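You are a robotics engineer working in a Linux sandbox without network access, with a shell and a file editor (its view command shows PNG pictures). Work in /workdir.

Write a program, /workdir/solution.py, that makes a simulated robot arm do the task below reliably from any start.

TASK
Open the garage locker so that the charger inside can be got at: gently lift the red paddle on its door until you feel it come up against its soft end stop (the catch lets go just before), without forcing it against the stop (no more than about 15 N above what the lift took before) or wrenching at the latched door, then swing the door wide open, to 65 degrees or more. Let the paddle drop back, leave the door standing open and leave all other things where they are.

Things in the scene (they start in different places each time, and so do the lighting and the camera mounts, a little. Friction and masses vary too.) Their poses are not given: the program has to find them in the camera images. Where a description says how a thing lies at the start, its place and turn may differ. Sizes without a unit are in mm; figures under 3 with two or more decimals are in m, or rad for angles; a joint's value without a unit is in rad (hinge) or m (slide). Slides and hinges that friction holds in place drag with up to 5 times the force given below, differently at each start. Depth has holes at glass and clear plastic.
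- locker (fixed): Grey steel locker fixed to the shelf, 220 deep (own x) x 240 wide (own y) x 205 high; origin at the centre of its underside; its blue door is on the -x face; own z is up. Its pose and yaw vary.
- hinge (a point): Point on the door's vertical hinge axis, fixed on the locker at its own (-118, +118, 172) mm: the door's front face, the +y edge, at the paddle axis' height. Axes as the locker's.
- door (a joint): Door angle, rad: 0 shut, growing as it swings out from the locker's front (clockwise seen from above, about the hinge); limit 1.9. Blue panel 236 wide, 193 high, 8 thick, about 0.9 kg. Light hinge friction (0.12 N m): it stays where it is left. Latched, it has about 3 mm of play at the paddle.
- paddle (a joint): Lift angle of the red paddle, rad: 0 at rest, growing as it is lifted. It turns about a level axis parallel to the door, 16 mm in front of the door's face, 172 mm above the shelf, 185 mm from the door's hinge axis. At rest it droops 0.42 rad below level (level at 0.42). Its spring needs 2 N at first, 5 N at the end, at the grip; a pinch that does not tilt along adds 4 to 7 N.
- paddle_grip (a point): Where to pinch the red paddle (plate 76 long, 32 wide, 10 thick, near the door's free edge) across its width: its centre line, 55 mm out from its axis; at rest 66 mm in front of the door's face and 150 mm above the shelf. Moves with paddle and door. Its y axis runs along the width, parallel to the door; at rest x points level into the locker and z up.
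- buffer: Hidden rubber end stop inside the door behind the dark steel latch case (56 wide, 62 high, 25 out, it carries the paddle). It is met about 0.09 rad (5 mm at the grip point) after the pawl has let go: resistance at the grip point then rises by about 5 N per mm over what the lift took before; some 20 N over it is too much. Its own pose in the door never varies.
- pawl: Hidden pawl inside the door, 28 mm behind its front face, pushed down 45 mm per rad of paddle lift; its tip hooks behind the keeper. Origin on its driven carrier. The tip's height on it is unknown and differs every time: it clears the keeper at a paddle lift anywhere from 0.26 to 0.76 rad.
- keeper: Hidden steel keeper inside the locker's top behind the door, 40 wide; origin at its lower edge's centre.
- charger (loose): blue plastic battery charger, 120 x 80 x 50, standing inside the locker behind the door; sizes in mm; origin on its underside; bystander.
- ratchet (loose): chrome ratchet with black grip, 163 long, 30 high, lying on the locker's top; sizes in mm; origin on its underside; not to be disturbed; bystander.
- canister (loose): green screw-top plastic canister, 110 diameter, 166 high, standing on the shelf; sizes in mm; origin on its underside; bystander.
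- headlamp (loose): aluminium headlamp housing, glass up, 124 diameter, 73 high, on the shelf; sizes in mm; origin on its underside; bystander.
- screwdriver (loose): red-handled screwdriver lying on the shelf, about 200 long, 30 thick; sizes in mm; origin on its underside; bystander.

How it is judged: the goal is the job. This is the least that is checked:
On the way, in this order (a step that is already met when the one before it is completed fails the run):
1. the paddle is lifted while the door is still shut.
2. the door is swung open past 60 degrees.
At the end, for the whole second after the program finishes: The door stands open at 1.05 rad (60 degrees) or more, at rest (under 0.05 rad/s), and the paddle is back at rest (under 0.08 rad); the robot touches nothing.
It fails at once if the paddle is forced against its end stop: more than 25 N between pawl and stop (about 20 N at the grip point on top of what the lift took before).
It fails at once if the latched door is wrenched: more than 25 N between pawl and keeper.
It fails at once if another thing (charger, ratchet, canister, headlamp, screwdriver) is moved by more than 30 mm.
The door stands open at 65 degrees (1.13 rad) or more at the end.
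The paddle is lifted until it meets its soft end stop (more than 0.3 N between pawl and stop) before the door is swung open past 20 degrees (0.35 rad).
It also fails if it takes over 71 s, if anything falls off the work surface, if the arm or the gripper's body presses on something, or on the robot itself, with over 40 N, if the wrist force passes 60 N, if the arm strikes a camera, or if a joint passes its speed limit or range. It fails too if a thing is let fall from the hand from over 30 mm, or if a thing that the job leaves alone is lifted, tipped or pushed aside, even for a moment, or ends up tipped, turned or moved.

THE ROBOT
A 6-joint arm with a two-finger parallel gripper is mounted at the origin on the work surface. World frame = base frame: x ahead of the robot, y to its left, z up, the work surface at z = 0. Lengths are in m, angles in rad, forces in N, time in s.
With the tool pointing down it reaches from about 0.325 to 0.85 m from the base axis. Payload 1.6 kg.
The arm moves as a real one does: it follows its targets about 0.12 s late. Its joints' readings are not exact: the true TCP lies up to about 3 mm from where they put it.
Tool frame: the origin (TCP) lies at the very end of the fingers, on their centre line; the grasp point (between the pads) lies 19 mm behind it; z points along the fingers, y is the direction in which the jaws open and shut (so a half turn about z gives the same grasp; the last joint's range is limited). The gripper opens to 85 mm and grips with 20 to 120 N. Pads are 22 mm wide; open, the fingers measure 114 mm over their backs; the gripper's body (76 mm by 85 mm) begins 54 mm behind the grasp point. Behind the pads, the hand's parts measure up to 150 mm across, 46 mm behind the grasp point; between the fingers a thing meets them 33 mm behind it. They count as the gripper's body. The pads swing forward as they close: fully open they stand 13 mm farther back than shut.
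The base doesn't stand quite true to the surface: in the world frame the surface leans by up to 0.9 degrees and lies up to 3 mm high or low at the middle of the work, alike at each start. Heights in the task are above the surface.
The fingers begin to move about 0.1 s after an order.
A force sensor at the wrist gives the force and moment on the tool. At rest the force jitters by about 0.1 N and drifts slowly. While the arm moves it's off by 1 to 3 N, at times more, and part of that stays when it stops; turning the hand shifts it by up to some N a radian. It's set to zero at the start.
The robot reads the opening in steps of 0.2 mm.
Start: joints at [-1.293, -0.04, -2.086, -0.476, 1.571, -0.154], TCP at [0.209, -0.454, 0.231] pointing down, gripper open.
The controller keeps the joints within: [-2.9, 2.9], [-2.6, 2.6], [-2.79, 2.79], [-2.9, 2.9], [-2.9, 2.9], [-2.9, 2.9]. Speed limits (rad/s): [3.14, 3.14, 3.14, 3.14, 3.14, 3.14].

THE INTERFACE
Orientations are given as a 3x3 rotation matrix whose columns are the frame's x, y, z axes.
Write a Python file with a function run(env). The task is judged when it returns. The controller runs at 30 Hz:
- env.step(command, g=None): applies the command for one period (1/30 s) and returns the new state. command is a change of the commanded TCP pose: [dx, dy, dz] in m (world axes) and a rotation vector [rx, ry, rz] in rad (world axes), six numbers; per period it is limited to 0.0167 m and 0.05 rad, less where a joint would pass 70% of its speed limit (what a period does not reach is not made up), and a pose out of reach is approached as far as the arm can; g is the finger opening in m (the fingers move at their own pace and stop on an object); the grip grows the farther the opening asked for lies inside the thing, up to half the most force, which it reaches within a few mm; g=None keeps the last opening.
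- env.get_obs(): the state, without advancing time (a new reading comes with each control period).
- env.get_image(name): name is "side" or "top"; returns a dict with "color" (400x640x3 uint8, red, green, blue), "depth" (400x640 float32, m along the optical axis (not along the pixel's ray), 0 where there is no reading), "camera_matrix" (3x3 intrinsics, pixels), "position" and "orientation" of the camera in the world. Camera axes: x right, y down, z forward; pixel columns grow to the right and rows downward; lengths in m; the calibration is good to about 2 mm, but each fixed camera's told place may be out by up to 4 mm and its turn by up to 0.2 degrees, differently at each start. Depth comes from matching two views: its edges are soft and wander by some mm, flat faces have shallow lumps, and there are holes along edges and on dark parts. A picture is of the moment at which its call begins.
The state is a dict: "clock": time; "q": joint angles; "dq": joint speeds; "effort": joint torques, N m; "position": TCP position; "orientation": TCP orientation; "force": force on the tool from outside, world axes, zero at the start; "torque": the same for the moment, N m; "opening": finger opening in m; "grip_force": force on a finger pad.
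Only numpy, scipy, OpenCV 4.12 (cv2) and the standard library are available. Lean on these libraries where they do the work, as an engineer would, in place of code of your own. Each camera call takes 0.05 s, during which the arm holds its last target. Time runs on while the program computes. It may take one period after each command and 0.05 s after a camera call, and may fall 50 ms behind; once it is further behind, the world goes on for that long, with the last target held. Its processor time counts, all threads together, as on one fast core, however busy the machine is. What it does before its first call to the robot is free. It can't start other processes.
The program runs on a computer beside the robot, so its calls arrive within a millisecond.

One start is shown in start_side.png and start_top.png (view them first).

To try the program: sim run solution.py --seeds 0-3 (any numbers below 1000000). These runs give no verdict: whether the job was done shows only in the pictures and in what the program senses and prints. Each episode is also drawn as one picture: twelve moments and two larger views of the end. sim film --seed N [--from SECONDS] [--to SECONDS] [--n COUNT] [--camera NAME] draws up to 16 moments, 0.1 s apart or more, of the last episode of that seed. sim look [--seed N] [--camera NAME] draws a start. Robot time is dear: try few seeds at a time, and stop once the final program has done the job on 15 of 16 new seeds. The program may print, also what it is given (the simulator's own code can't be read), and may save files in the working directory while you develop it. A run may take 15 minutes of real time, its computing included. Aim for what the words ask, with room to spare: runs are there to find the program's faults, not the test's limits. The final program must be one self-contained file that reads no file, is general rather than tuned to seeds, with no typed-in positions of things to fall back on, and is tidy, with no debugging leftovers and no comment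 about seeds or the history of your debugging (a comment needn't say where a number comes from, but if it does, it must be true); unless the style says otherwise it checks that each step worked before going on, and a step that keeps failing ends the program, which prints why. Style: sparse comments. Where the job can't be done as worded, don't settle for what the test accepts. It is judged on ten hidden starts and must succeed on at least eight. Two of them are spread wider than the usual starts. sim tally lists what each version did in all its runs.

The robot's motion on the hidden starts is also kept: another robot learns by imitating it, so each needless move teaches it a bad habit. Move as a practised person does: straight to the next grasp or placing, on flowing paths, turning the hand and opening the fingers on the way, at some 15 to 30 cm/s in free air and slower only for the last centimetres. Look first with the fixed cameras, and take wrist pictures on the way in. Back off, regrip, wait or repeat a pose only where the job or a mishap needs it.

View /workdir/start_side.png

View /workdir/start_top.png

```bash
cd /workdir; ls -la; sim --help; sim run --help; sim look --help; sim film --help; python3 -c "import matplotlib; print('mpl')"; nproc
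```

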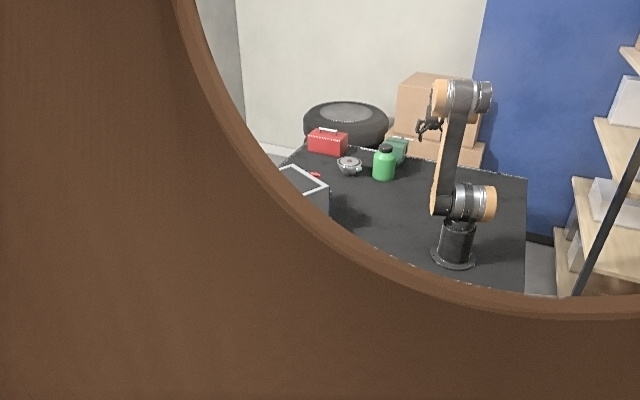

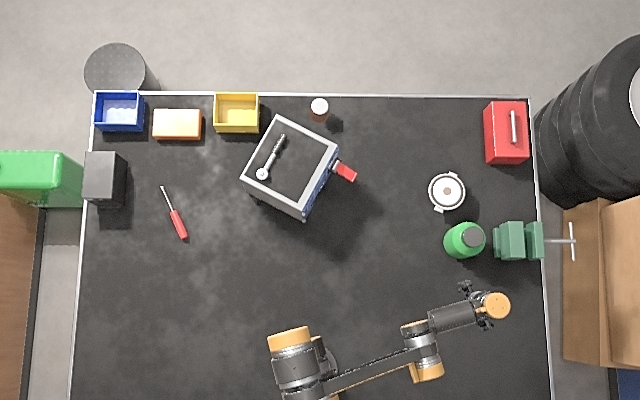

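```text
total 664
drwxr-xr-x  3 agent agent   4096 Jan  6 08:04 .
drwxr-xr-x 23 root  root    4096 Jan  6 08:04 ..
drwxr-xr-x  2 agent agent   4096 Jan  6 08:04 pics
-rw-r--r--  1 agent agent 310489 Jan  1  1970 start_side.png
-rw-r--r--  1 agent agent 355854 Jan  1  1970 start_top.png
usage: sim [-h] {run,look,film,tally} ...

positional arguments:
  {run,look,film,tally}

options:
  -h, --help            show this help message and exit
usage: sim run [-h] [--seeds SEEDS] [--film] program

positional arguments:
  program

options:
  -h, --help     show this help message and exit
  --seeds SEEDS
  --film
usage: sim look [-h] [--seed SEED] [--camera CAMERA]

options:
  -h, --help       show this help message and exit
  --seed SEED
  --camera CAMERA
usage: sim film [-h] [--seed SEED] [--from START] [--to STOP] [--n N]
                [--camera CAMERA]

options:
  -h, --help       show this help message and exit
  --seed SEED
  --from START
  --to STOP
  --n N
  --camera CAMERA
4
Traceback (most recent call last):
  File "<string>", line 1, in <module>
    import matplotlib; print('mpl')
    ^^^^^^^^^^^^^^^^^
ModuleNotFoundError: No module named 'matplotlib'
```

```bash
cd /workdir; for s in 0 1 2 3 4 5; do sim look --seed $s; done; ls pics; sim tally
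```

```text
picture: /workdir/pics/look_1.png
picture: /workdir/pics/look_2.png
picture: /workdir/pics/look_3.png
picture: /workdir/pics/look_4.png
picture: /workdir/pics/look_5.png
picture: /workdir/pics/look_6.png
look_1.png
look_2.png
look_3.png
look_4.png
look_5.png
look_6.png
no runs yet
```

```bash
cd /workdir; python3 -c "
import cv2,numpy as np
ims=[cv2.imread(f'pics/look_{i}.png') for i in range(1,7)]
print(ims[0].shape)
cv2.imwrite('m.png',np.vstack(ims) if ims[0].shape[1]>700 else np.vstack([np.hstack(ims[i:i+2]) for i in (0,2,4)]))"
```

View /workdir/m.png

```text
(400, 640, 3)
```

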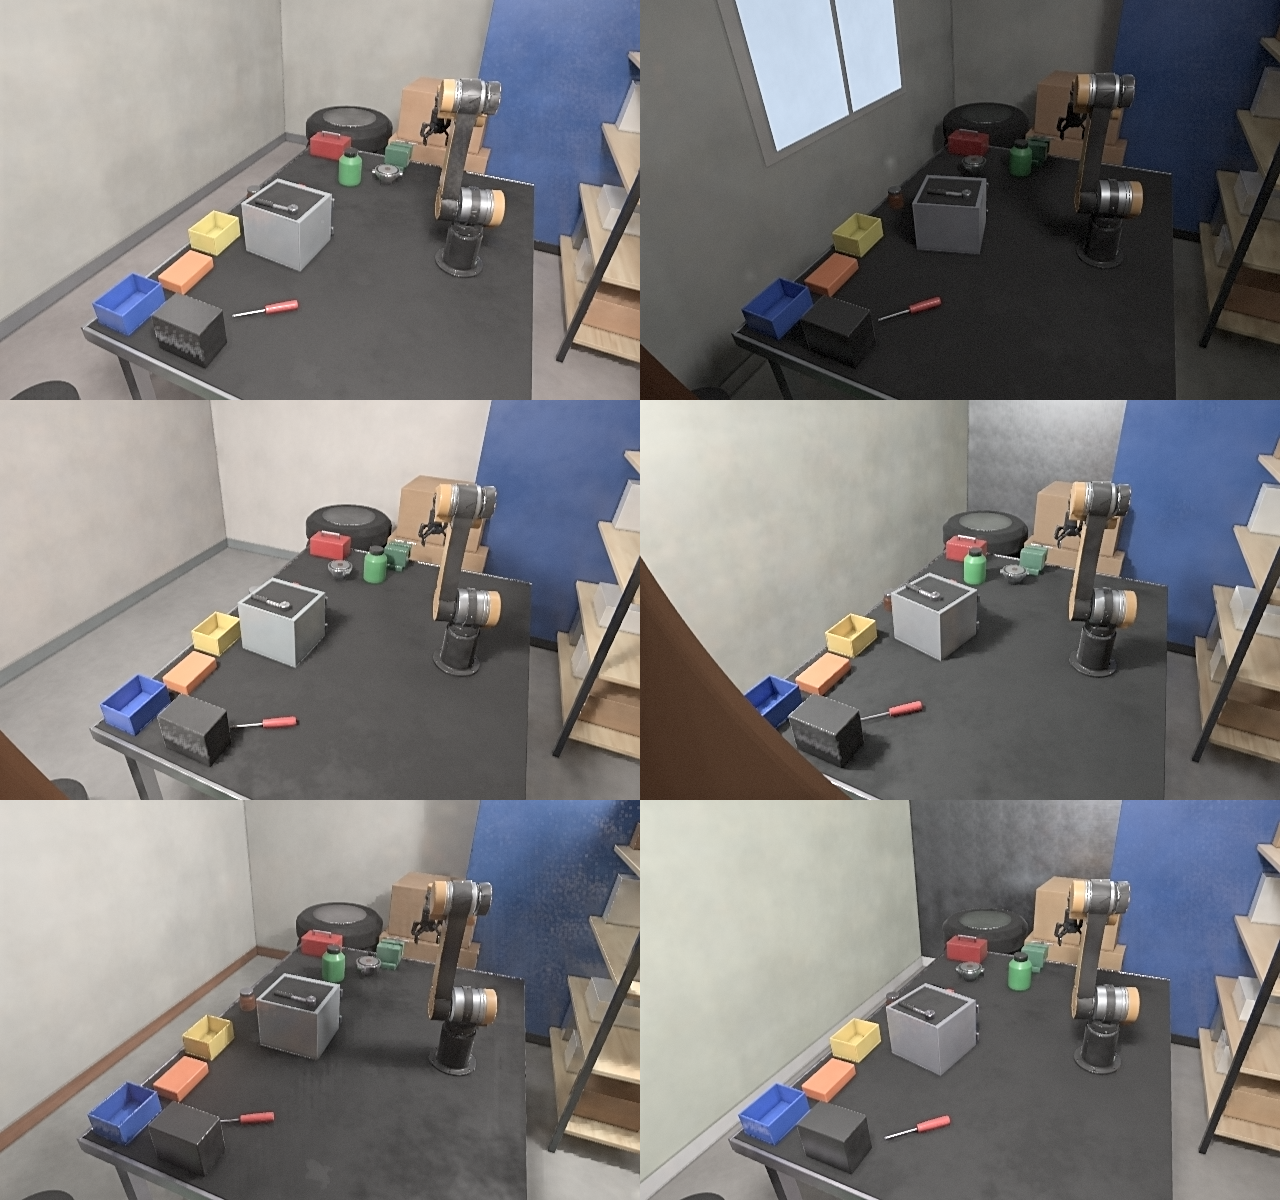

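```bash
cd /workdir; mkdir -p data; cat > grab.py <<'E'
import numpy as np, pickle, os, glob
def run(env):
    o=env.get_obs()
    d={'obs':o,'top':env.get_image('top'),'top2':env.get_image('top'),'side':env.get_image('side')}
    import hashlib
    h=hashlib.md5(d['top']['position'].tobytes()).hexdigest()[:6]
    pickle.dump(d,open(f'/workdir/data/{h}.pkl','wb'))
    print(h)
E
sim run grab.py --seeds 0-11; ls data
```

```text
seed 0: ran (1.45 s)
  peaks (forces smoothed over 0.04 s; joint_speed as a share of its limit): {'wrist_N': 0.01, 'joint_speed': 0.0}
  printed:
    7dc8f4
seed 1: ran (1.45 s)
  peaks (forces smoothed over 0.04 s; joint_speed as a share of its limit): {'wrist_N': 0.01, 'joint_speed': 0.0}
  printed:
    fb0a41
seed 2: ran (1.45 s)
  peaks (forces smoothed over 0.04 s; joint_speed as a share of its limit): {'wrist_N': 0.01, 'joint_speed': 0.0}
  printed:
    86c9fc
seed 3: ran (1.45 s)
  peaks (forces smoothed over 0.04 s; joint_speed as a share of its limit): {'wrist_N': 0.01, 'joint_speed': 0.0}
  printed:
    bbfed3
seed 4: ran (1.45 s)
  peaks (forces smoothed over 0.04 s; joint_speed as a share of its limit): {'wrist_N': 0.01, 'joint_speed': 0.0}
  printed:
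    93b024
seed 5: ran (1.45 s)
  peaks (forces smoothed over 0.04 s; joint_speed as a share of its limit): {'wrist_N': 0.01, 'joint_speed': 0.0}
  printed:
    7937f0
seed 6: ran (1.45 s)
  peaks (forces smoothed over 0.04 s; joint_speed as a share of its limit): {'wrist_N': 0.01, 'joint_speed': 0.0}
  printed:
    b960fe
seed 7: ran (1.45 s)
  peaks (forces smoothed over 0.04 s; joint_speed as a share of its limit): {'wrist_N': 0.01, 'joint_speed': 0.0}
  printed:
    c80b9b
seed 8: ran (1.45 s)
  peaks (forces smoothed over 0.04 s; joint_speed as a share of its limit): {'wrist_N': 0.01, 'joint_speed': 0.0}
  printed:
    d34da9
seed 9: ran (1.45 s)
  peaks (forces smoothed over 0.04 s; joint_speed as a share of its limit): {'wrist_N': 0.01, 'joint_speed': 0.0}
  printed:
    8b07c8
seed 10: ran (1.45 s)
  peaks (forces smoothed over 0.04 s; joint_speed as a share of its limit): {'wrist_N': 0.01, 'joint_speed': 0.0}
  printed:
    af7917
seed 11: ran (1.45 s)
  peaks (forces smoothed over 0.04 s; joint_speed as a share of its limit): {'wrist_N': 0.01, 'joint_speed': 0.0}
  printed:
    453779
12 run
453779.pkl
7937f0.pkl
7dc8f4.pkl
86c9fc.pkl
8b07c8.pkl
93b024.pkl
af7917.pkl
b960fe.pkl
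bbfed3.pkl
c80b9b.pkl
d34da9.pkl
fb0a41.pkl
```

```bash
cd /workdir; i=0; for h in 7dc8f4 fb0a41 86c9fc bbfed3 93b024 7937f0 b960fe c80b9b d34da9 8b07c8 af7917 453779; do mv data/$h.pkl data/s$i.pkl; i=$((i+1)); done
python3 -c "
import cv2,numpy as np,pickle
np.set_printoptions(precision=4,suppress=True)
D=[pickle.load(open(f'data/s{i}.pkl','rb')) for i in range(12)]
print(D[0]['obs'])
for k in ('top','side'):
  for j in (0,1):print({a:b for a,b in D[j][k].items() if a not in('color','depth')})
ims=[d['top']['color'][60:360,160:580,::-1] for d in D]
cv2.imwrite('m.png',np.vstack([np.hstack(ims[i:i+3]) for i in range(0,12,3)]))
o=[]
for d in D[:3]:
  t=d['top'];K=t['camera_matrix'];v,u=np.mgrid[:400,:640];z=t['depth']
  P=np.stack([(u-K[0,2])/K[0,0]*z,(v-K[1,2])/K[1,1]*z,z],-1)@t['orientation'].T+t['position']
  h=cv2.applyColorMap(np.clip(P[...,2]/.24*255,0,255).astype('u1'),cv2.COLORMAP_TURBO);h[z==0]=0
  o.append(cv2.resize(np.hstack([t['color'][100:240,220:400,::-1],h[100:240,220:400]]),None,fx=4,fy=4,interpolation=0))
  print(np.std((z-d['top2']['depth'])[(z>0)&(d['top2']['depth']>0)][30000:90000]))
cv2.imwrite('m2.png',np.vstack(o))
"
```

View /workdir/m.png

View /workdir/m2.png

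```text
{'clock': 0.0, 'q': array([-1.2916, -0.0398, -2.0887, -0.4734,  1.5708, -0.1538]), 'dq': array([ 0.0003, -0.0004, -0.0014, -0.001 , -0.0007,  0.0001]), 'effort': array([ -0.0693, -19.5627,  16.617 ,  -4.2867,  -0.0023,   0.003 ]), 'position': array([ 0.2094, -0.4525,  0.2296]), 'orientation': array([[ 0.4196, -0.9077, -0.0013],
       [-0.9077, -0.4196,  0.0045],
       [-0.0047, -0.0007, -1.    ]]), 'force': array([0., 0., 0.]), 'torque': array([-0.0001, -0.0008,  0.0005]), 'grip_force': 0.0, 'opening': 0.085329}
{'camera_matrix': array([[545.3195,   0.    , 313.6219],
       [  0.    , 545.3195, 197.8253],
       [  0.    ,   0.    ,   1.    ]]), 'position': array([ 0.1909, -0.0078,  1.8525]), 'orientation': array([[-0.0183, -0.9797,  0.1998],
       [-0.9998,  0.0201,  0.0072],
       [-0.0111, -0.1997, -0.9798]])}
{'camera_matrix': array([[545.3195,   0.    , 313.6219],
       [  0.    , 545.3195, 197.8253],
       [  0.    ,   0.    ,   1.    ]]), 'position': array([0.1759, 0.0018, 1.8752]), 'orientation': array([[-0.0339, -0.9783,  0.2045],
       [-0.9993,  0.0367,  0.0098],
       [-0.0171, -0.2041, -0.9788]])}
{'camera_matrix': array([[407.3791,   0.    , 321.5255],
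       [  0.    , 407.3791, 196.7763],
       [  0.    ,   0.    ,   1.    ]]), 'position': array([-0.0205,  1.2559,  0.9529]), 'orientation': array([[-0.9089, -0.223 ,  0.3524],
       [-0.4168,  0.461 , -0.7834],
       [ 0.0122, -0.8589, -0.512 ]])}
{'camera_matrix': array([[407.3791,   0.    , 321.5255],
       [  0.    , 407.3791, 196.7763],
       [  0.    ,   0.    ,   1.    ]]), 'position': array([-0.021 ,  1.2703,  0.9672]), 'orientation': array([[-0.9183, -0.1866,  0.3491],
       [-0.3952,  0.483 , -0.7813],
       [-0.0228, -0.8555, -0.5173]])}
0.013836364
0.01354289
0.0132105835
```

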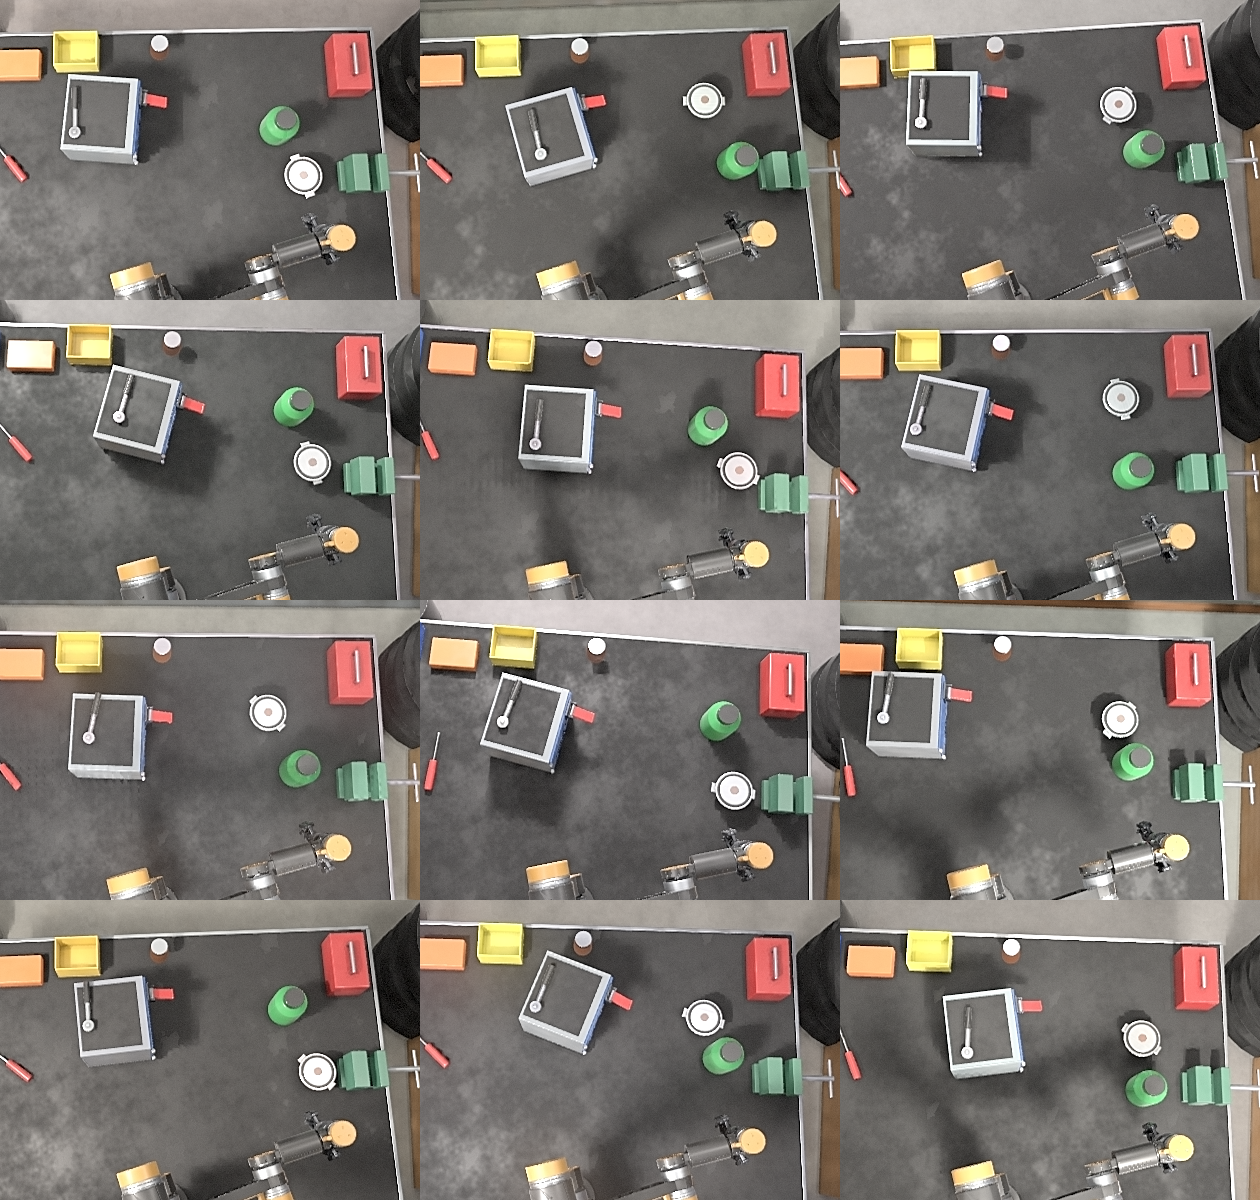

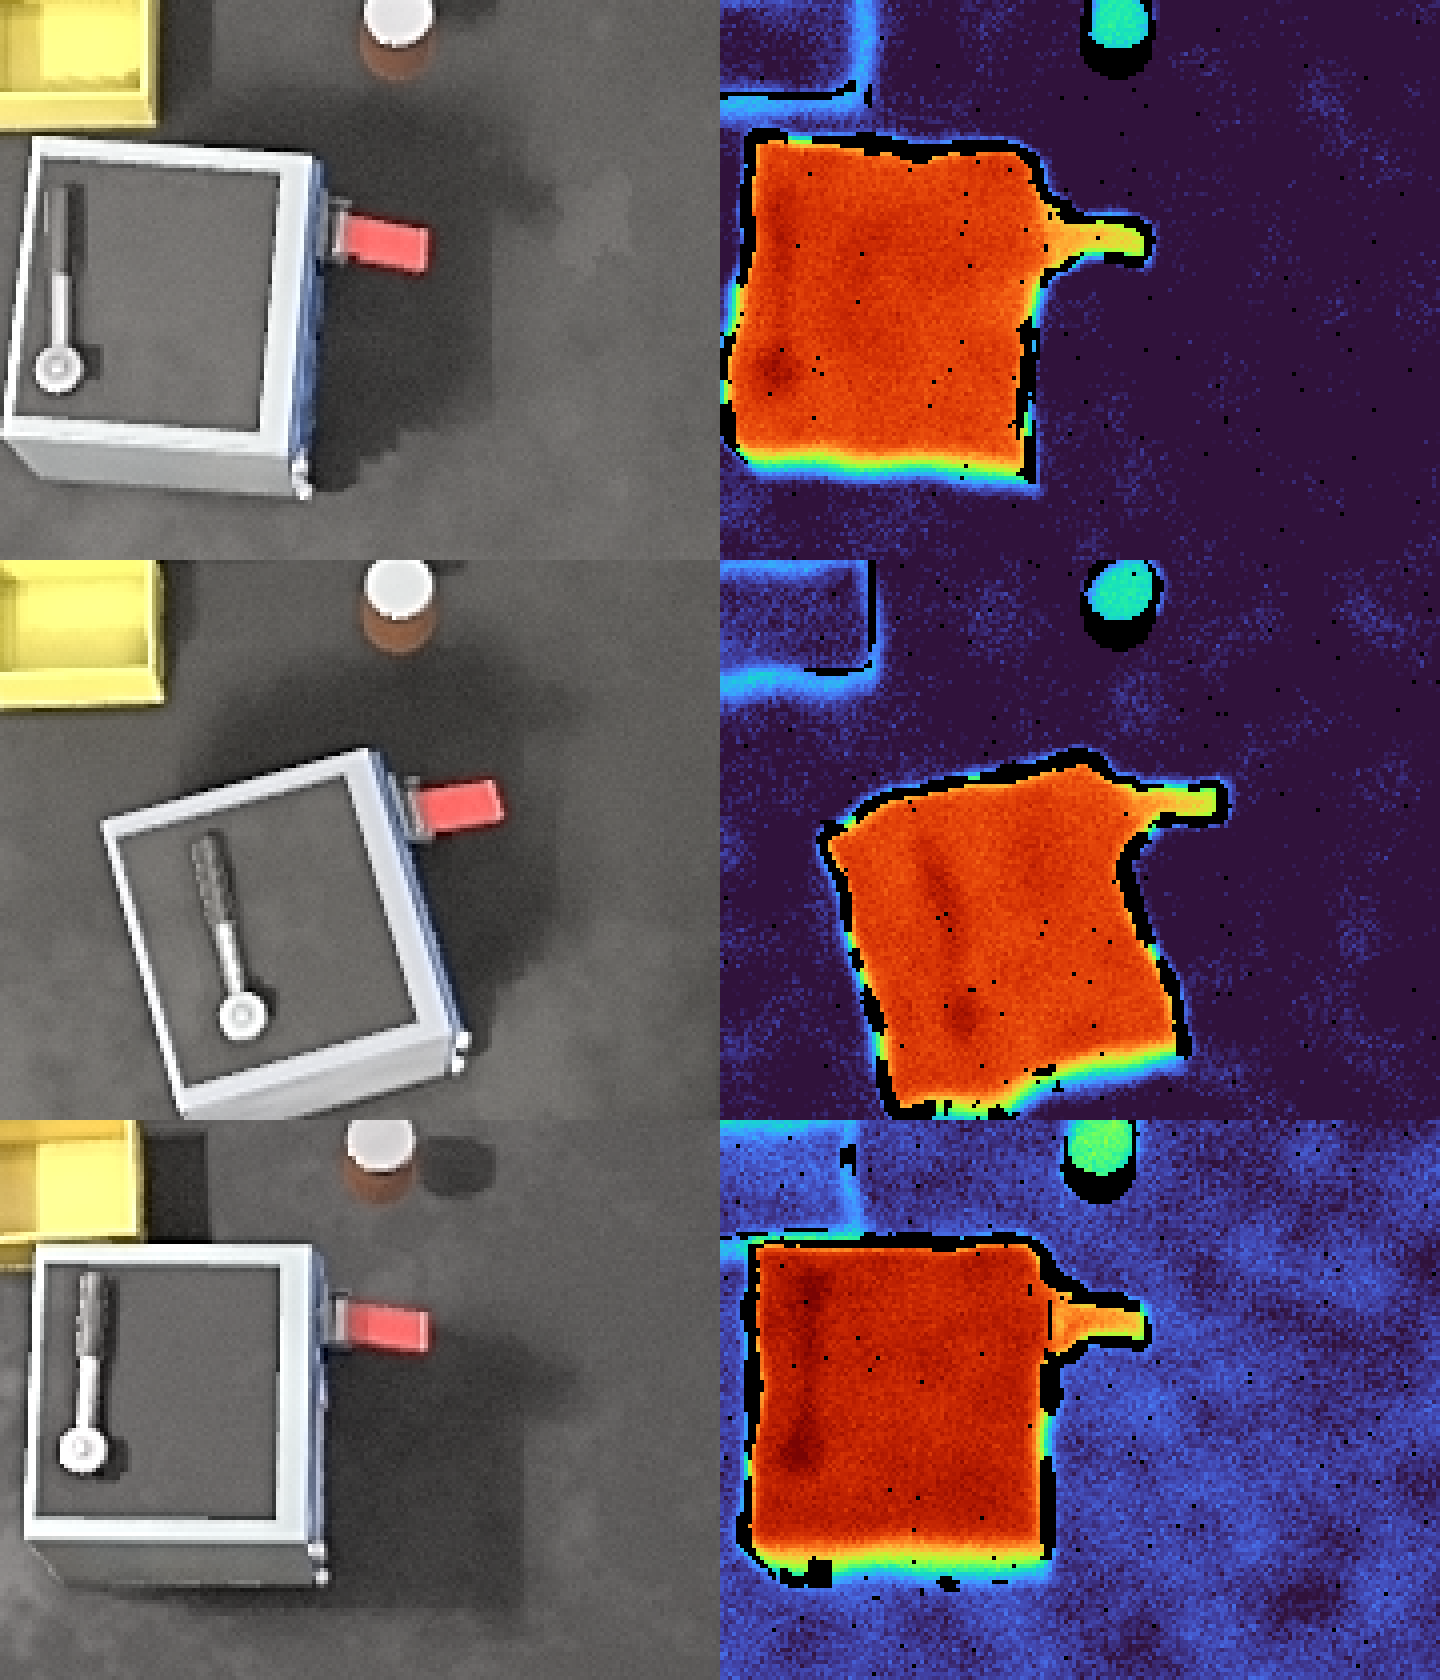

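```bash
cd /workdir; cat > perc.py <<'E'
import cv2
import numpy as np
from scipy.ndimage import map_coordinates
from scipy.optimize import least_squares
from scipy.spatial.transform import Rotation

DEPTH, WIDTH, HEIGHT = 0.220, 0.240, 0.205
HINGE = np.array([-0.118, 0.118, 0.172])
PIVOT = HINGE + [-0.016, -0.185, 0.0]
DROOP = 0.42
GRIP_RADIUS = 0.055
PADDLE_WIDTH, PADDLE_THICKNESS = 0.032, 0.010
X, Y, Z = np.eye(3)


class Failure(Exception):
    pass


def rot(vector):
    return Rotation.from_rotvec(vector).as_matrix()


def rotvec(matrix):
    return Rotation.from_matrix(matrix).as_rotvec()


def project(view, points):
    p = (points - view["position"]) @ view["orientation"] @ view["camera_matrix"].T
    return p[..., :2] / p[..., 2:]


def pixel_rays(view):
    v, u = np.indices(view["depth"].shape)
    pixels = np.dstack([u, v, np.ones_like(u)])
    return pixels @ (view["orientation"] @ np.linalg.inv(view["camera_matrix"])).T


def at_height(view, rays, z):
    return view["position"] + rays * ((z - view["position"][2]) / rays[..., 2:])


def place(pose, points):
    return points @ rot(pose[2] * Z).T + [pose[0], pose[1], 0.0]


def rough_pose(view):
    """Locker (x, y, yaw) from a top of the right size and height with a red paddle beside it."""
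    rays, depth = pixel_rays(view), view["depth"]
    points = view["position"] + rays * depth[..., None]
    height = points[..., 2]
    shelf = (depth > 0) & (abs(height) < 0.05) & (np.hypot(points[..., 0], points[..., 1]) < 0.9)
    height = height - np.median(height[shelf])
    level = ((depth > 0) & (abs(height - HEIGHT - 0.01) < 0.035)).astype(np.uint8)
    level = cv2.morphologyEx(level, cv2.MORPH_CLOSE, np.ones((3, 3)))
    level = cv2.morphologyEx(level, cv2.MORPH_OPEN, cv2.getStructuringElement(cv2.MORPH_ELLIPSE, (19, 19)))
    r, g, b = np.moveaxis(view["color"].astype(int), 2, 0)
    red = at_height(view, rays[(r > 1.4 * np.maximum(g, b)) & (r > 40)], HINGE[2] - 0.015)
    paddle = PIVOT - 0.045 * X

    best, most = None, 30
    count, labels = cv2.connectedComponents(level)
    for label in range(1, count):
        top = at_height(view, rays[labels == label], HEIGHT)[:, :2]
        centre, size, angle = cv2.minAreaRect(top.astype(np.float32))
        if min(size) < 0.18 or max(size) > 0.30:
            continue
        for quarter in range(4):
            pose = np.array([*centre, np.radians(angle + 90 * quarter)])
            votes = np.sum(np.linalg.norm((red - place(pose, paddle))[:, :2], axis=1) < 0.045)
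            if votes > most:
                best, most = pose, votes
    if best is None:
        raise Failure("no locker with a red paddle in the top picture")
    return best


def find_edges(view, image, pose, points, normals, reach):
    """Sub-pixel distance along each normal to the steepest fall in the image, and that fall."""
    step = 0.0005
    offsets = np.arange(-reach, reach + step / 2, step)
    uv = project(view, place(pose, points[:, None] + offsets[:, None] * normals[:, None]))
    profile = map_coordinates(image, [uv[..., 1], uv[..., 0]], order=3, mode="nearest")
    fall = -np.gradient(profile, axis=1)
    return offsets[fall.argmax(axis=1)], fall.max(axis=1)
E
cat > t1.py <<'E'
from perc import *
import pickle
o=[]
for i in range(12):
    v=pickle.load(open(f'data/s{i}.pkl','rb'))['top']
    p=rough_pose(v); print(i,p[:2].round(4),np.degrees(p[2]).round(1)%360)
    xs=np.arange(-.23,.14,.0008);ys=np.arange(.15,-.15,-.0008)
    G=np.dstack([*np.meshgrid(xs,ys),np.full((len(ys),len(xs)),HEIGHT)])
    uv=project(v,place(p,G)).astype('f4')
    im=cv2.remap(v['color'][...,::-1],uv[...,0],uv[...,1],cv2.INTER_CUBIC)
    f=lambda x,y:(int((x+.23)/.0008),int((.15-y)/.0008))
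    cv2.rectangle(im,f(-.11,.12),f(.11,-.12),(0,255,0),1)
    o.append(im)
cv2.imwrite('m.png',np.vstack([np.hstack(o[i:i+3]) for i in range(0,12,3)]))
E
python3 t1.py
```

View /workdir/m.png

```text
0 [0.6055 0.1628] 84.4
1 [0.5446 0.0885] 100.4
2 [0.6382 0.1541] 86.1
3 [0.5974 0.0816] 77.7
4 [0.5669 0.0764] 86.6
5 [0.5801 0.156 ] 76.9
6 [0.5459 0.1461] 87.4
7 [0.5736 0.1812] 78.5
8 [0.6108 0.2705] 89.1
9 [0.6079 0.1311] 94.9
10 [0.6357 0.0319] 67.9
11 [0.5498 0.0602] 96.0
```

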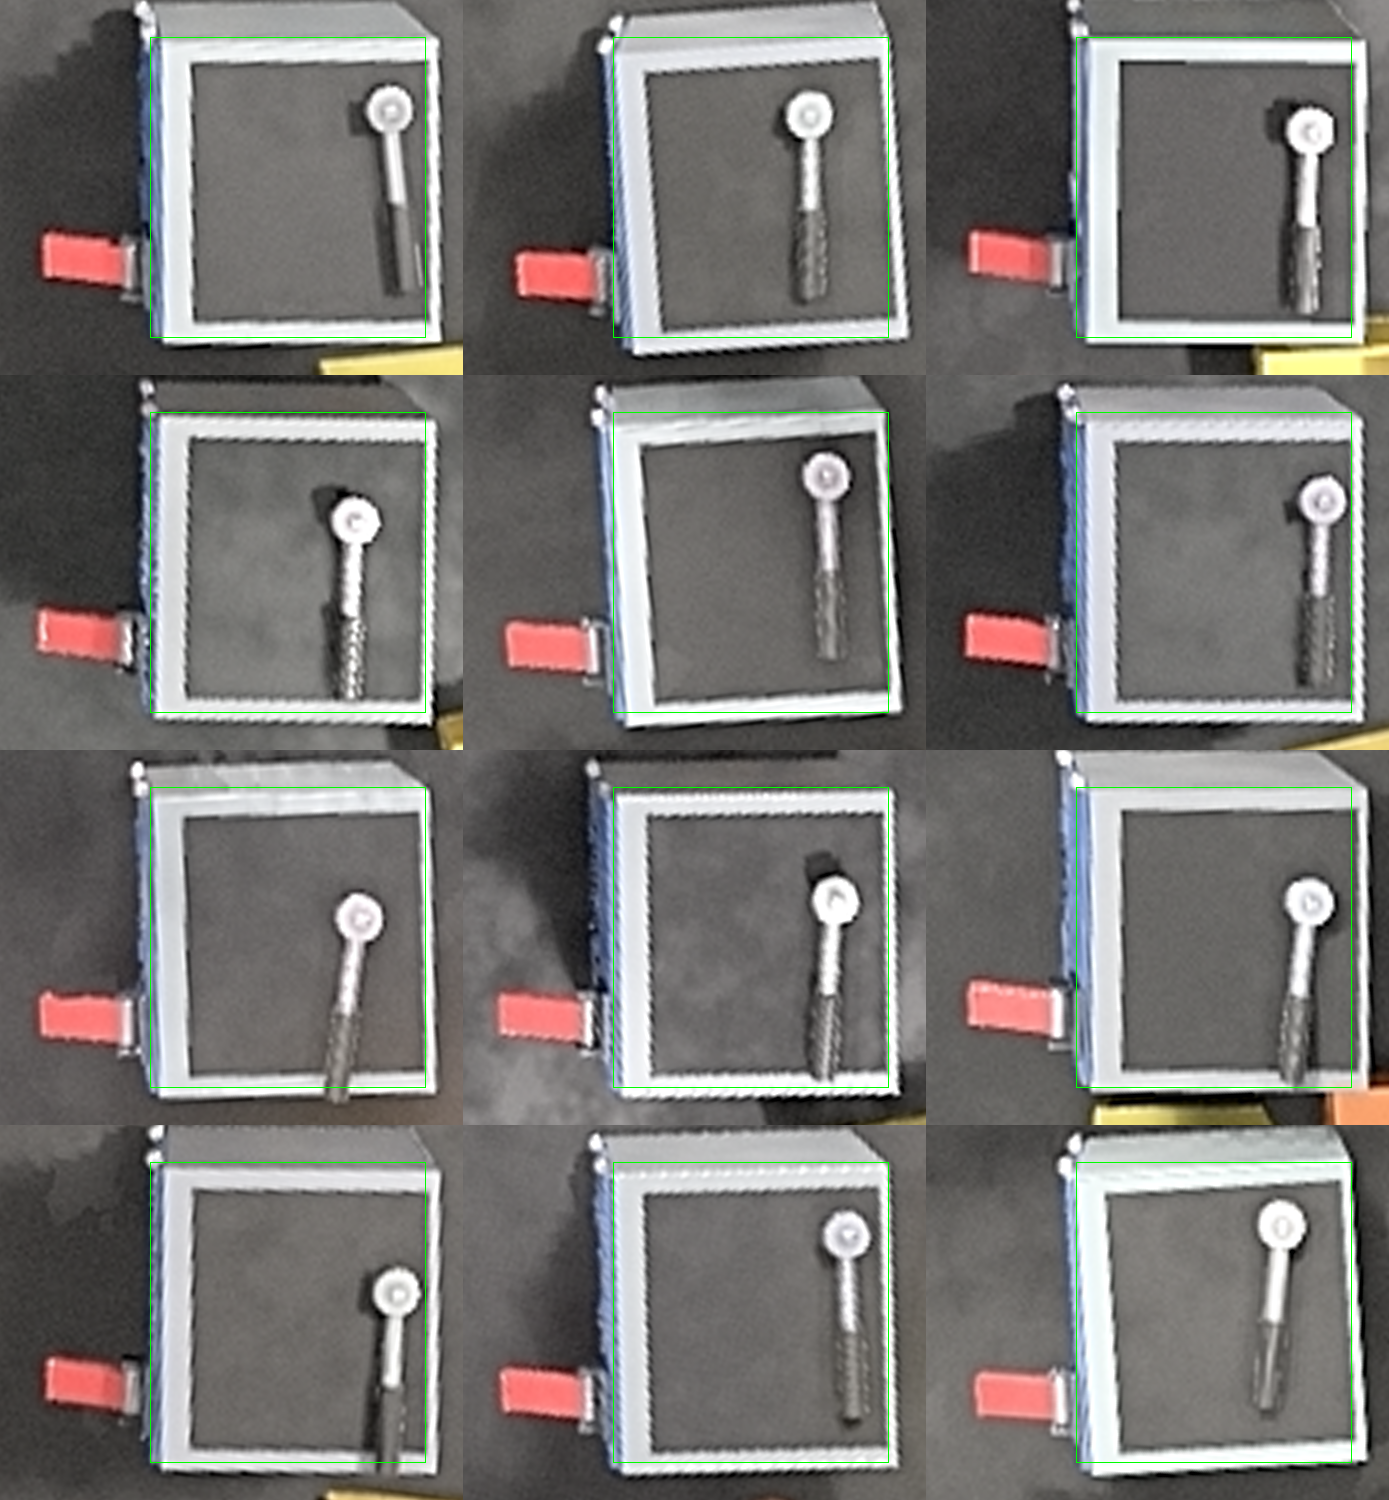

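```bash
cd /workdir; python3 - <<'E'
s=open('perc.py').read()
s=s[:s.index('def find_edges')]
s=s.replace("from scipy.optimize import least_squares","from scipy.optimize import minimize")
s=s.replace("HINGE = np","MAT = (-0.085, 0.105, -0.104, 0.104)  # dark mat on the top, as seen in the pictures\nHINGE = np",1)
s+='''def outline(x0, x1, y0, y1):
    """Points along a rectangle on the locker's top, and their outward normals."""
    corners = np.array([[x0, y0, HEIGHT], [x1, y0, HEIGHT], [x1, y1, HEIGHT], [x0, y1, HEIGHT]])
    points = [np.linspace(corners[i], corners[(i + 1) % 4], 30)[2:-2] for i in range(4)]
    return np.concatenate(points), np.repeat([-Y, X, Y, -X], 26, axis=0)


def refine_pose(view, pose):
    """Fit the light rim of the locker's top to the colour picture, which is sharper than the depth."""
    image = view["color"].min(axis=2).astype(float)
    outer, outward = outline(-DEPTH / 2, DEPTH / 2, -WIDTH / 2, WIDTH / 2)
    inner, _ = outline(*MAT)
    edges, darker = np.vstack([outer, inner]), np.vstack([outward, -outward])
    pairs = np.stack([edges - 0.002 * darker, edges + 0.002 * darker])

    def contrast(yaw, shifts):
        points = place([0.0, 0.0, yaw], pairs) + shifts[:, None, None]
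        u, v = np.moveaxis(project(view, points), -1, 0)
        values = map_coordinates(image, [v, u], order=1, mode="nearest")
        return np.mean(values[:, 0] - values[:, 1], axis=1)

    steps = np.linspace(-0.021, 0.021, 13)
    shifts = np.array([[pose[0] + dx, pose[1] + dy, 0.0] for dx in steps for dy in steps])
    yaws = pose[2] + np.linspace(-0.15, 0.15, 11)
    scores = np.array([contrast(yaw, shifts) for yaw in yaws])
    i, j = np.unravel_index(scores.argmax(), scores.shape)
    start = np.array([shifts[j, 0], shifts[j, 1], yaws[i]])
    simplex = np.vstack([start, start + np.diag([0.002, 0.002, 0.015])])
    fit = minimize(lambda p: -contrast(p[2], np.array([[p[0], p[1], 0.0]]))[0], start, method="Nelder-Mead",
                   options={"initial_simplex": simplex, "xatol": 2e-4, "fatol": 0.1})
    return fit.x, -fit.fun
'''
open('perc.py','w').write(s)
E
cat > t1.py <<'E'
from perc import *
import pickle,time
o=[];A=[]
for i in range(12):
    d=pickle.load(open(f'data/s{i}.pkl','rb'));v=d['top']
    t=time.time();p0=rough_pose(v);t1=time.time();p,sc=refine_pose(v,p0);t2=time.time()
    p2,_=refine_pose(d['top2'],rough_pose(d['top2']))
    print(i,p[:2].round(4),np.degrees(p[2]).round(2)%360,round(sc),((p-p0)*1e3).round(1),((p-p2)*1e3).round(1),round(t1-t,3),round(t2-t1,3))
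    xs=np.arange(-.23,.14,.0005);ys=np.arange(.15,-.15,-.0005)
    ims=[]
    for H in (HEIGHT,.155):
      G=np.dstack([*np.meshgrid(xs,ys),np.full((len(ys),len(xs)),H)])
      uv=project(v,place(p,G)).astype('f4')
      ims.append(cv2.remap(v['color'][...,::-1],uv[...,0],uv[...,1],cv2.INTER_CUBIC).astype(float))
    A.append(ims)
    r=ims[1][...,2]-ims[1][...,1]; m=(r>r.max()*.5); 
    print('    paddle y',ys[np.nonzero(m[:,(xs>-.195)&(xs<-.17)])[0]].mean().round(4),'tip',xs[np.nonzero(m.sum(0)>30)[0][0]].round(4))
M=np.mean(A,0);cv2.imwrite('m.png',np.hstack(M))
g=M[0].min(2)
from scipy.signal import find_peaks
for prof,c in((g[150:450].mean(0),xs),(g[:,320:500].mean(1),ys)):
    d=abs(np.gradient(prof));print(c[find_peaks(d,height=2)[0]].round(4))
E
python3 t1.py
```

View /workdir/m.png

```text
0 [0.6098 0.1715] 84.8 103 [4.4 8.8 7.1] [ 0.  0. -0.] 0.079 0.102
    paddle y -0.0642 tip -0.205
1 [0.5498 0.0968] 104.0 96 [ 5.2  8.3 63.4] [-0.   0.   0.1] 0.034 0.095
    paddle y -0.0646 tip -0.203
2 [0.6423 0.1628] 85.52 106 [  4.1   8.7 -10. ] [-0.1 -0.  -0.3] 0.029 0.096
    paddle y -0.0654 tip -0.204
3 [0.6037 0.0852] 76.83 97 [  6.4   3.6 -14.9] [-0.   0.   0.1] 0.031 0.102
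    paddle y -0.0656 tip -0.199
4 [0.5719 0.0789] 89.8 112 [ 5.   2.6 56.4] [-0.   0.   0.2] 0.035 0.101
    paddle y -0.0644 tip -0.205
5 [0.5883 0.1617] 77.23 97 [8.2 5.8 5.4] [ 0.  -0.   0.3] 0.032 0.104
    paddle y -0.0645 tip -0.2055
6 [0.5514 0.1503] 88.67 96 [ 5.5  4.2 21.6] [-0.  -0.  -0.1] 0.03 0.105
    paddle y -0.0657 tip -0.205
7 [0.5796 0.1843] 79.4 104 [ 6.   3.1 15.3] [ 0. -0.  0.] 0.029 0.094
    paddle y -0.0654 tip -0.2055
8 [0.6135 0.2825] 89.37 103 [ 2.7 11.9  5.4] [-0.   0.  -0.2] 0.031 0.099
    paddle y -0.0644 tip -0.207
9 [0.6134 0.1403] 94.45 92 [ 5.6  9.2 -8.4] [0.  0.  0.3] 0.03 0.098
    paddle y -0.0644 tip -0.204
10 [0.6423 0.0318] 69.47 96 [ 6.6 -0.1 27.1] [-0.  -0.   0.3] 0.034 0.096
    paddle y -0.0645 tip -0.204
11 [0.5532 0.0656] 99.3 105 [ 3.4  5.4 56.9] [-0.  0.  0.] 0.035 0.095
    paddle y -0.0644 tip -0.204
[-0.13   -0.123  -0.1175 -0.1135 -0.1095 -0.1045 -0.0905 -0.086  -0.0815
  0.0815  0.0975  0.1035  0.1115  0.116 ]
[ 0.1215  0.1045  0.1    -0.0985 -0.104  -0.1205 -0.1255]
[ WARN:0@5.244] global loadsave.cpp:1063 imwrite_ Unsupported depth image for selected encoder is fallbacked to CV_8U.
```

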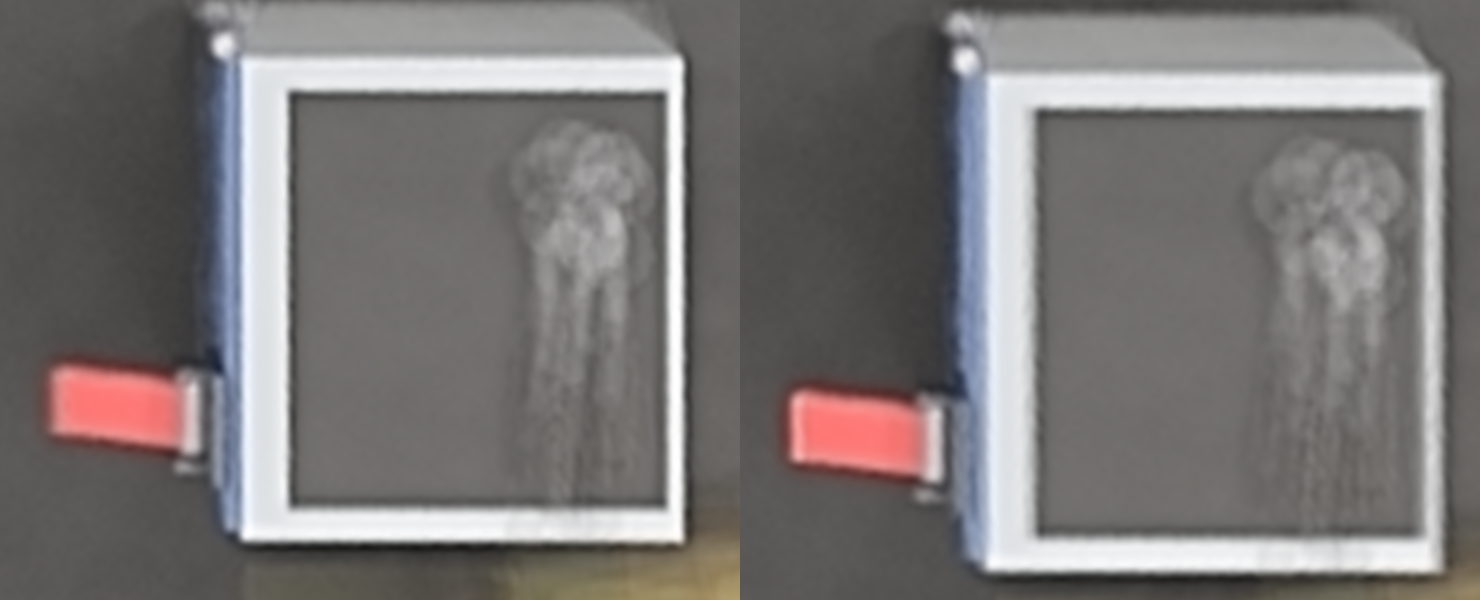

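```bash
cd /workdir; cat > motion.py <<'E'


DT = 1 / 30
LEAN = 0.5
PAD_SETBACK = 0.021


def ease(s):
    s = np.clip(s, 0.0, 1.0)
    return s * s * (3 - 2 * s)


class Arm:
    def __init__(self, env):
        self.env = env
        self.state = env.get_obs()
        self.position, self.orientation = self.state["position"].copy(), self.state["orientation"].copy()
        self.zero = np.zeros(3)

    def move(self, position, orientation, opening=None):
        command = np.r_[position - self.position, rotvec(orientation @ self.orientation.T)]
        self.position, self.orientation = position, orientation
        self.state = self.env.step(command, g=opening)

    @property
    def force(self):
        return self.state["force"] - self.zero


class Job:
    def __init__(self, env, pose):
        self.arm = Arm(env)
        self.pose = pose
        self.door = self.lift = 0.0
        self.give = np.zeros(3)
        self.phase = 0

    def frame(self, lift=None):
        return rot((self.pose[2] - self.door) * Z) @ rot((self.lift - DROOP) * Y)

    def hand_pose(self):
        frame = self.frame()
        pivot = place(self.pose, HINGE + rot(-self.door * Z) @ (PIVOT - HINGE))
        orientation = frame @ rot((np.pi - LEAN + DROOP) * Y)
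        return pivot - GRIP_RADIUS * frame[:, 0] + PAD_SETBACK * orientation[:, 2] + self.give, orientation

    def follow(self, gains, opening=None):
        frame = self.frame()
        self.give += frame @ (np.array(gains) * (self.arm.force @ frame)) * DT
        self.arm.move(*self.hand_pose(), opening)

    def approach(self):
        arm = self.arm
        start, first = arm.position, arm.orientation
        goal, last = self.hand_pose()
        back = -last[:, 2]
        knots = np.array([start, start + 0.3 * (goal - start) * [1, 1, 0] + 0.03 * Z, goal + 0.17 * back, goal + 0.09 * back, goal])
        s = np.linspace(0, 1, 200)[:, None]
        path = sum(c * s**i * (1 - s) ** (4 - i) * k for i, (c, k) in enumerate(zip((1, 4, 6, 4, 1), knots)))
        arc = np.r_[0, np.cumsum(np.linalg.norm(np.diff(path, axis=0), axis=1))]
        turn = rotvec(last @ first.T)
        n = int(arc[-1] / 0.2 / DT)
        for t in np.arange(1, n + 1) / n:
            u = 6 * t**2 - 8 * t**3 + 3 * t**4
            p = np.array([np.interp(u * arc[-1], arc, c) for c in path.T])
            arm.move(p, rot(turn * ease(u / 0.85)) @ first, 0.060)
        for _ in range(8):
            self.follow((0, 0, 0))
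        arm.zero = arm.state["force"].copy()

    def pinch(self):
        g = 0.060
        for _ in range(150):
            side = abs(self.arm.force @ self.frame()[:, 1])
            g = max(g - 0.025 * DT * np.clip(1 - side / 5, 0, 1), 0.026)
            self.follow((0, 0.0005, 0), g)
            if g <= 0.026:
                break
        for _ in range(10):
            self.follow((0.0003, 0.0003, 0))

    def raise_paddle(self):
        hist = []
        while self.lift < 1.0:
            self.lift += 0.008 / GRIP_RADIUS * DT
            self.follow((0.0003, 0.0003, 0))
            hist.append(-self.arm.force @ self.frame()[:, 2])
            if self.lift > 0.25 and hist[-1] - hist[-18] > 5:
                break
        self.lift -= 0.02
        for _ in range(10):
            self.follow((0.0003, 0.0003, 0))

    def swing(self):
        top = self.lift
        n = 120
        for t in np.arange(1, n + 1) / n:
            self.door = 1.3 * ease(t)
            self.lift = top * (1 - ease((self.door - 0.3) / 0.95))
            self.follow((0.0003, 0.0003, 0.0003 * (self.door > 0.3)))
            if np.linalg.norm(self.arm.force) > 30:
                raise Failure("force")
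        for _ in range(6):
            self.follow((0.0003, 0.0003, 0.0003))

    def release(self):
        for _ in range(12):
            self.follow((0, 0, 0), 0.07)
        p, R = self.hand_pose()
        for t in np.arange(1, 25) / 24:
            self.arm.move(p - 0.07 * ease(t) * R[:, 2], R)


def run(env):
    view = env.get_image("top")
    pose, score = refine_pose(view, rough_pose(view))
    job = Job(env, pose)
    for step in (job.approach, job.pinch, job.raise_paddle, job.swing, job.release):
        step()
E
cat > logwrap.py <<'E'


_run = run
def run(env):
    import pickle, sys
    L = []; imgs = []
    class W:
        def get_obs(s): return env.get_obs()
        def get_image(s, n):
            v = env.get_image(n); imgs.append(v); return v
        def step(s, c, g=None):
            st = env.step(c, g=g)
            f = sys._getframe(1); job = None; name = ''
            while f:
                o = f.f_locals.get('self')
                if isinstance(o, Job): job = o; name = f.f_code.co_name
                f = f.f_back
            L.append(dict(st, g=g, phase=name, door=job.door, lift=job.lift, give=job.give.copy(), frame=job.frame(), cmd=job.arm.position.copy(), cmdR=job.arm.orientation.copy(), zero=job.arm.zero.copy(), pose=job.pose.copy()))
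            return st
    try:
        _run(W())
    finally:
        imgs.append(env.get_image('top'))
        import hashlib
        h = hashlib.md5(imgs[0]['position'].tobytes()).hexdigest()[:6]
        pickle.dump((L, imgs), open(f'/workdir/data/log_{h}.pkl', 'wb'))
        print('log', h)
E
cat > plot.py <<'E'
import pickle,sys,cv2,numpy as np
from scipy.spatial.transform import Rotation as Ro
def panel(t,ys,names,ph,W=900,H=210):
    im=np.full((H,W,3),255,'u1');lo=min(y.min() for y in ys);hi=max(y.max() for y in ys)+1e-6
    fx=lambda a:50+(a-t[0])/(t[-1]-t[0])*(W-60);fy=lambda a:H-15-(a-lo)/(hi-lo)*(H-30)
    st=10**np.floor(np.log10((hi-lo)/2));st*=2 if (hi-lo)/st>10 else 1
    for g in np.arange(np.ceil(lo/st),hi/st)*st:
        cv2.line(im,(50,int(fy(g))),(W,int(fy(g))),(220,)*3);cv2.putText(im,f'{g:.3g}',(2,int(fy(g))+4),0,.4,(0,0,0))
    for g in range(int(t[0])+1,int(t[-1])+1):
        cv2.line(im,(int(fx(g)),0),(int(fx(g)),H),(235,)*3);cv2.putText(im,str(g),(int(fx(g)),H-2),0,.4,(0,0,0))
    for a in ph: cv2.line(im,(int(fx(a)),0),(int(fx(a)),H),(120,)*3)
    for i,(y,n) in enumerate(zip(ys,names)):
        c=[(0,0,220),(0,160,0),(220,0,0),(0,140,200),(160,0,160)][i]
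        cv2.polylines(im,[np.c_[fx(t),fy(y)].astype('i4')],False,c,1,16);cv2.putText(im,n,(60+130*i,12),0,.45,c)
    return im
cols=[]
for h in sys.argv[1:]:
    L,_=pickle.load(open(f'data/log_{h}.pkl','rb'))
    k=[i for i,l in enumerate(L) if l['phase']!='approach'][0]-20;z=L[k+21]['zero'];tz=L[k+19]['torque'];L=L[k:]
    A=lambda n:np.array([l[n] for l in L]);t=A('clock');Fr=A('frame')
    loc=lambda v:np.einsum('ni,nij->nj',v,Fr)
    ph=[t[i] for i in range(1,len(L)) if L[i]['phase']!=L[i-1]['phase']]
    F=loc(A('force')-z);T=loc(A('torque')-tz)
    P=[panel(t,F.T,['Fr '+h,'Fy','Ft'],ph),panel(t,T.T,['Tr','Ty','Tt'],ph),panel(t,loc(A('give')).T*1e3,['give r','y','t'],ph),
       panel(t,[A('door'),A('lift'),A('opening')*10,A('grip_force')/100],['door','lift','open*10','grip/100'],ph),panel(t,loc(A('position')-A('cmd')).T.clip(-.005,.005)*1e3,['pos-cmd r','y','t'],ph)]
    cols.append(np.vstack(P))
cv2.imwrite('m.png',np.hstack(cols))
E
cat perc.py motion.py logwrap.py > dev.py; sim run dev.py --seeds 0-1; python3 plot.py 7dc8f4 fb0a41; ls pics
```

View /workdir/m.png

```text
seed 0: ran (19.27 s)
  peaks (forces smoothed over 0.04 s; joint_speed as a share of its limit): {'wrist_N': 34.34, 'joint_speed': 0.31}
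  printed:
    log 7dc8f4
seed 1: stopped at 9.37 s: the program stopped with an error, or used up its computing time (9.37 s)
  peaks (forces smoothed over 0.04 s; joint_speed as a share of its limit): {'wrist_N': 33.0, 'joint_speed': 0.23}
  printed:
    Traceback (most recent call last):
      File "/workdir/dev.py", line 249, in run
        _run(W())
        ~~~~^^^^^
      File "/workdir/dev.py", line 228, in run
        step()
        ~~~~^^
      File "/workdir/dev.py", line 211, in swing
        raise Failure("force")
    program.Failure: force
    log fb0a41
seed 0 drawn, picture: /workdir/pics/film_14_0.png
seed 1 drawn, picture: /workdir/pics/film_14_1.png
2 run
film_14_0.png
film_14_1.png
look_1.png
look_2.png
look_3.png
look_4.png
look_5.png
look_6.png
```

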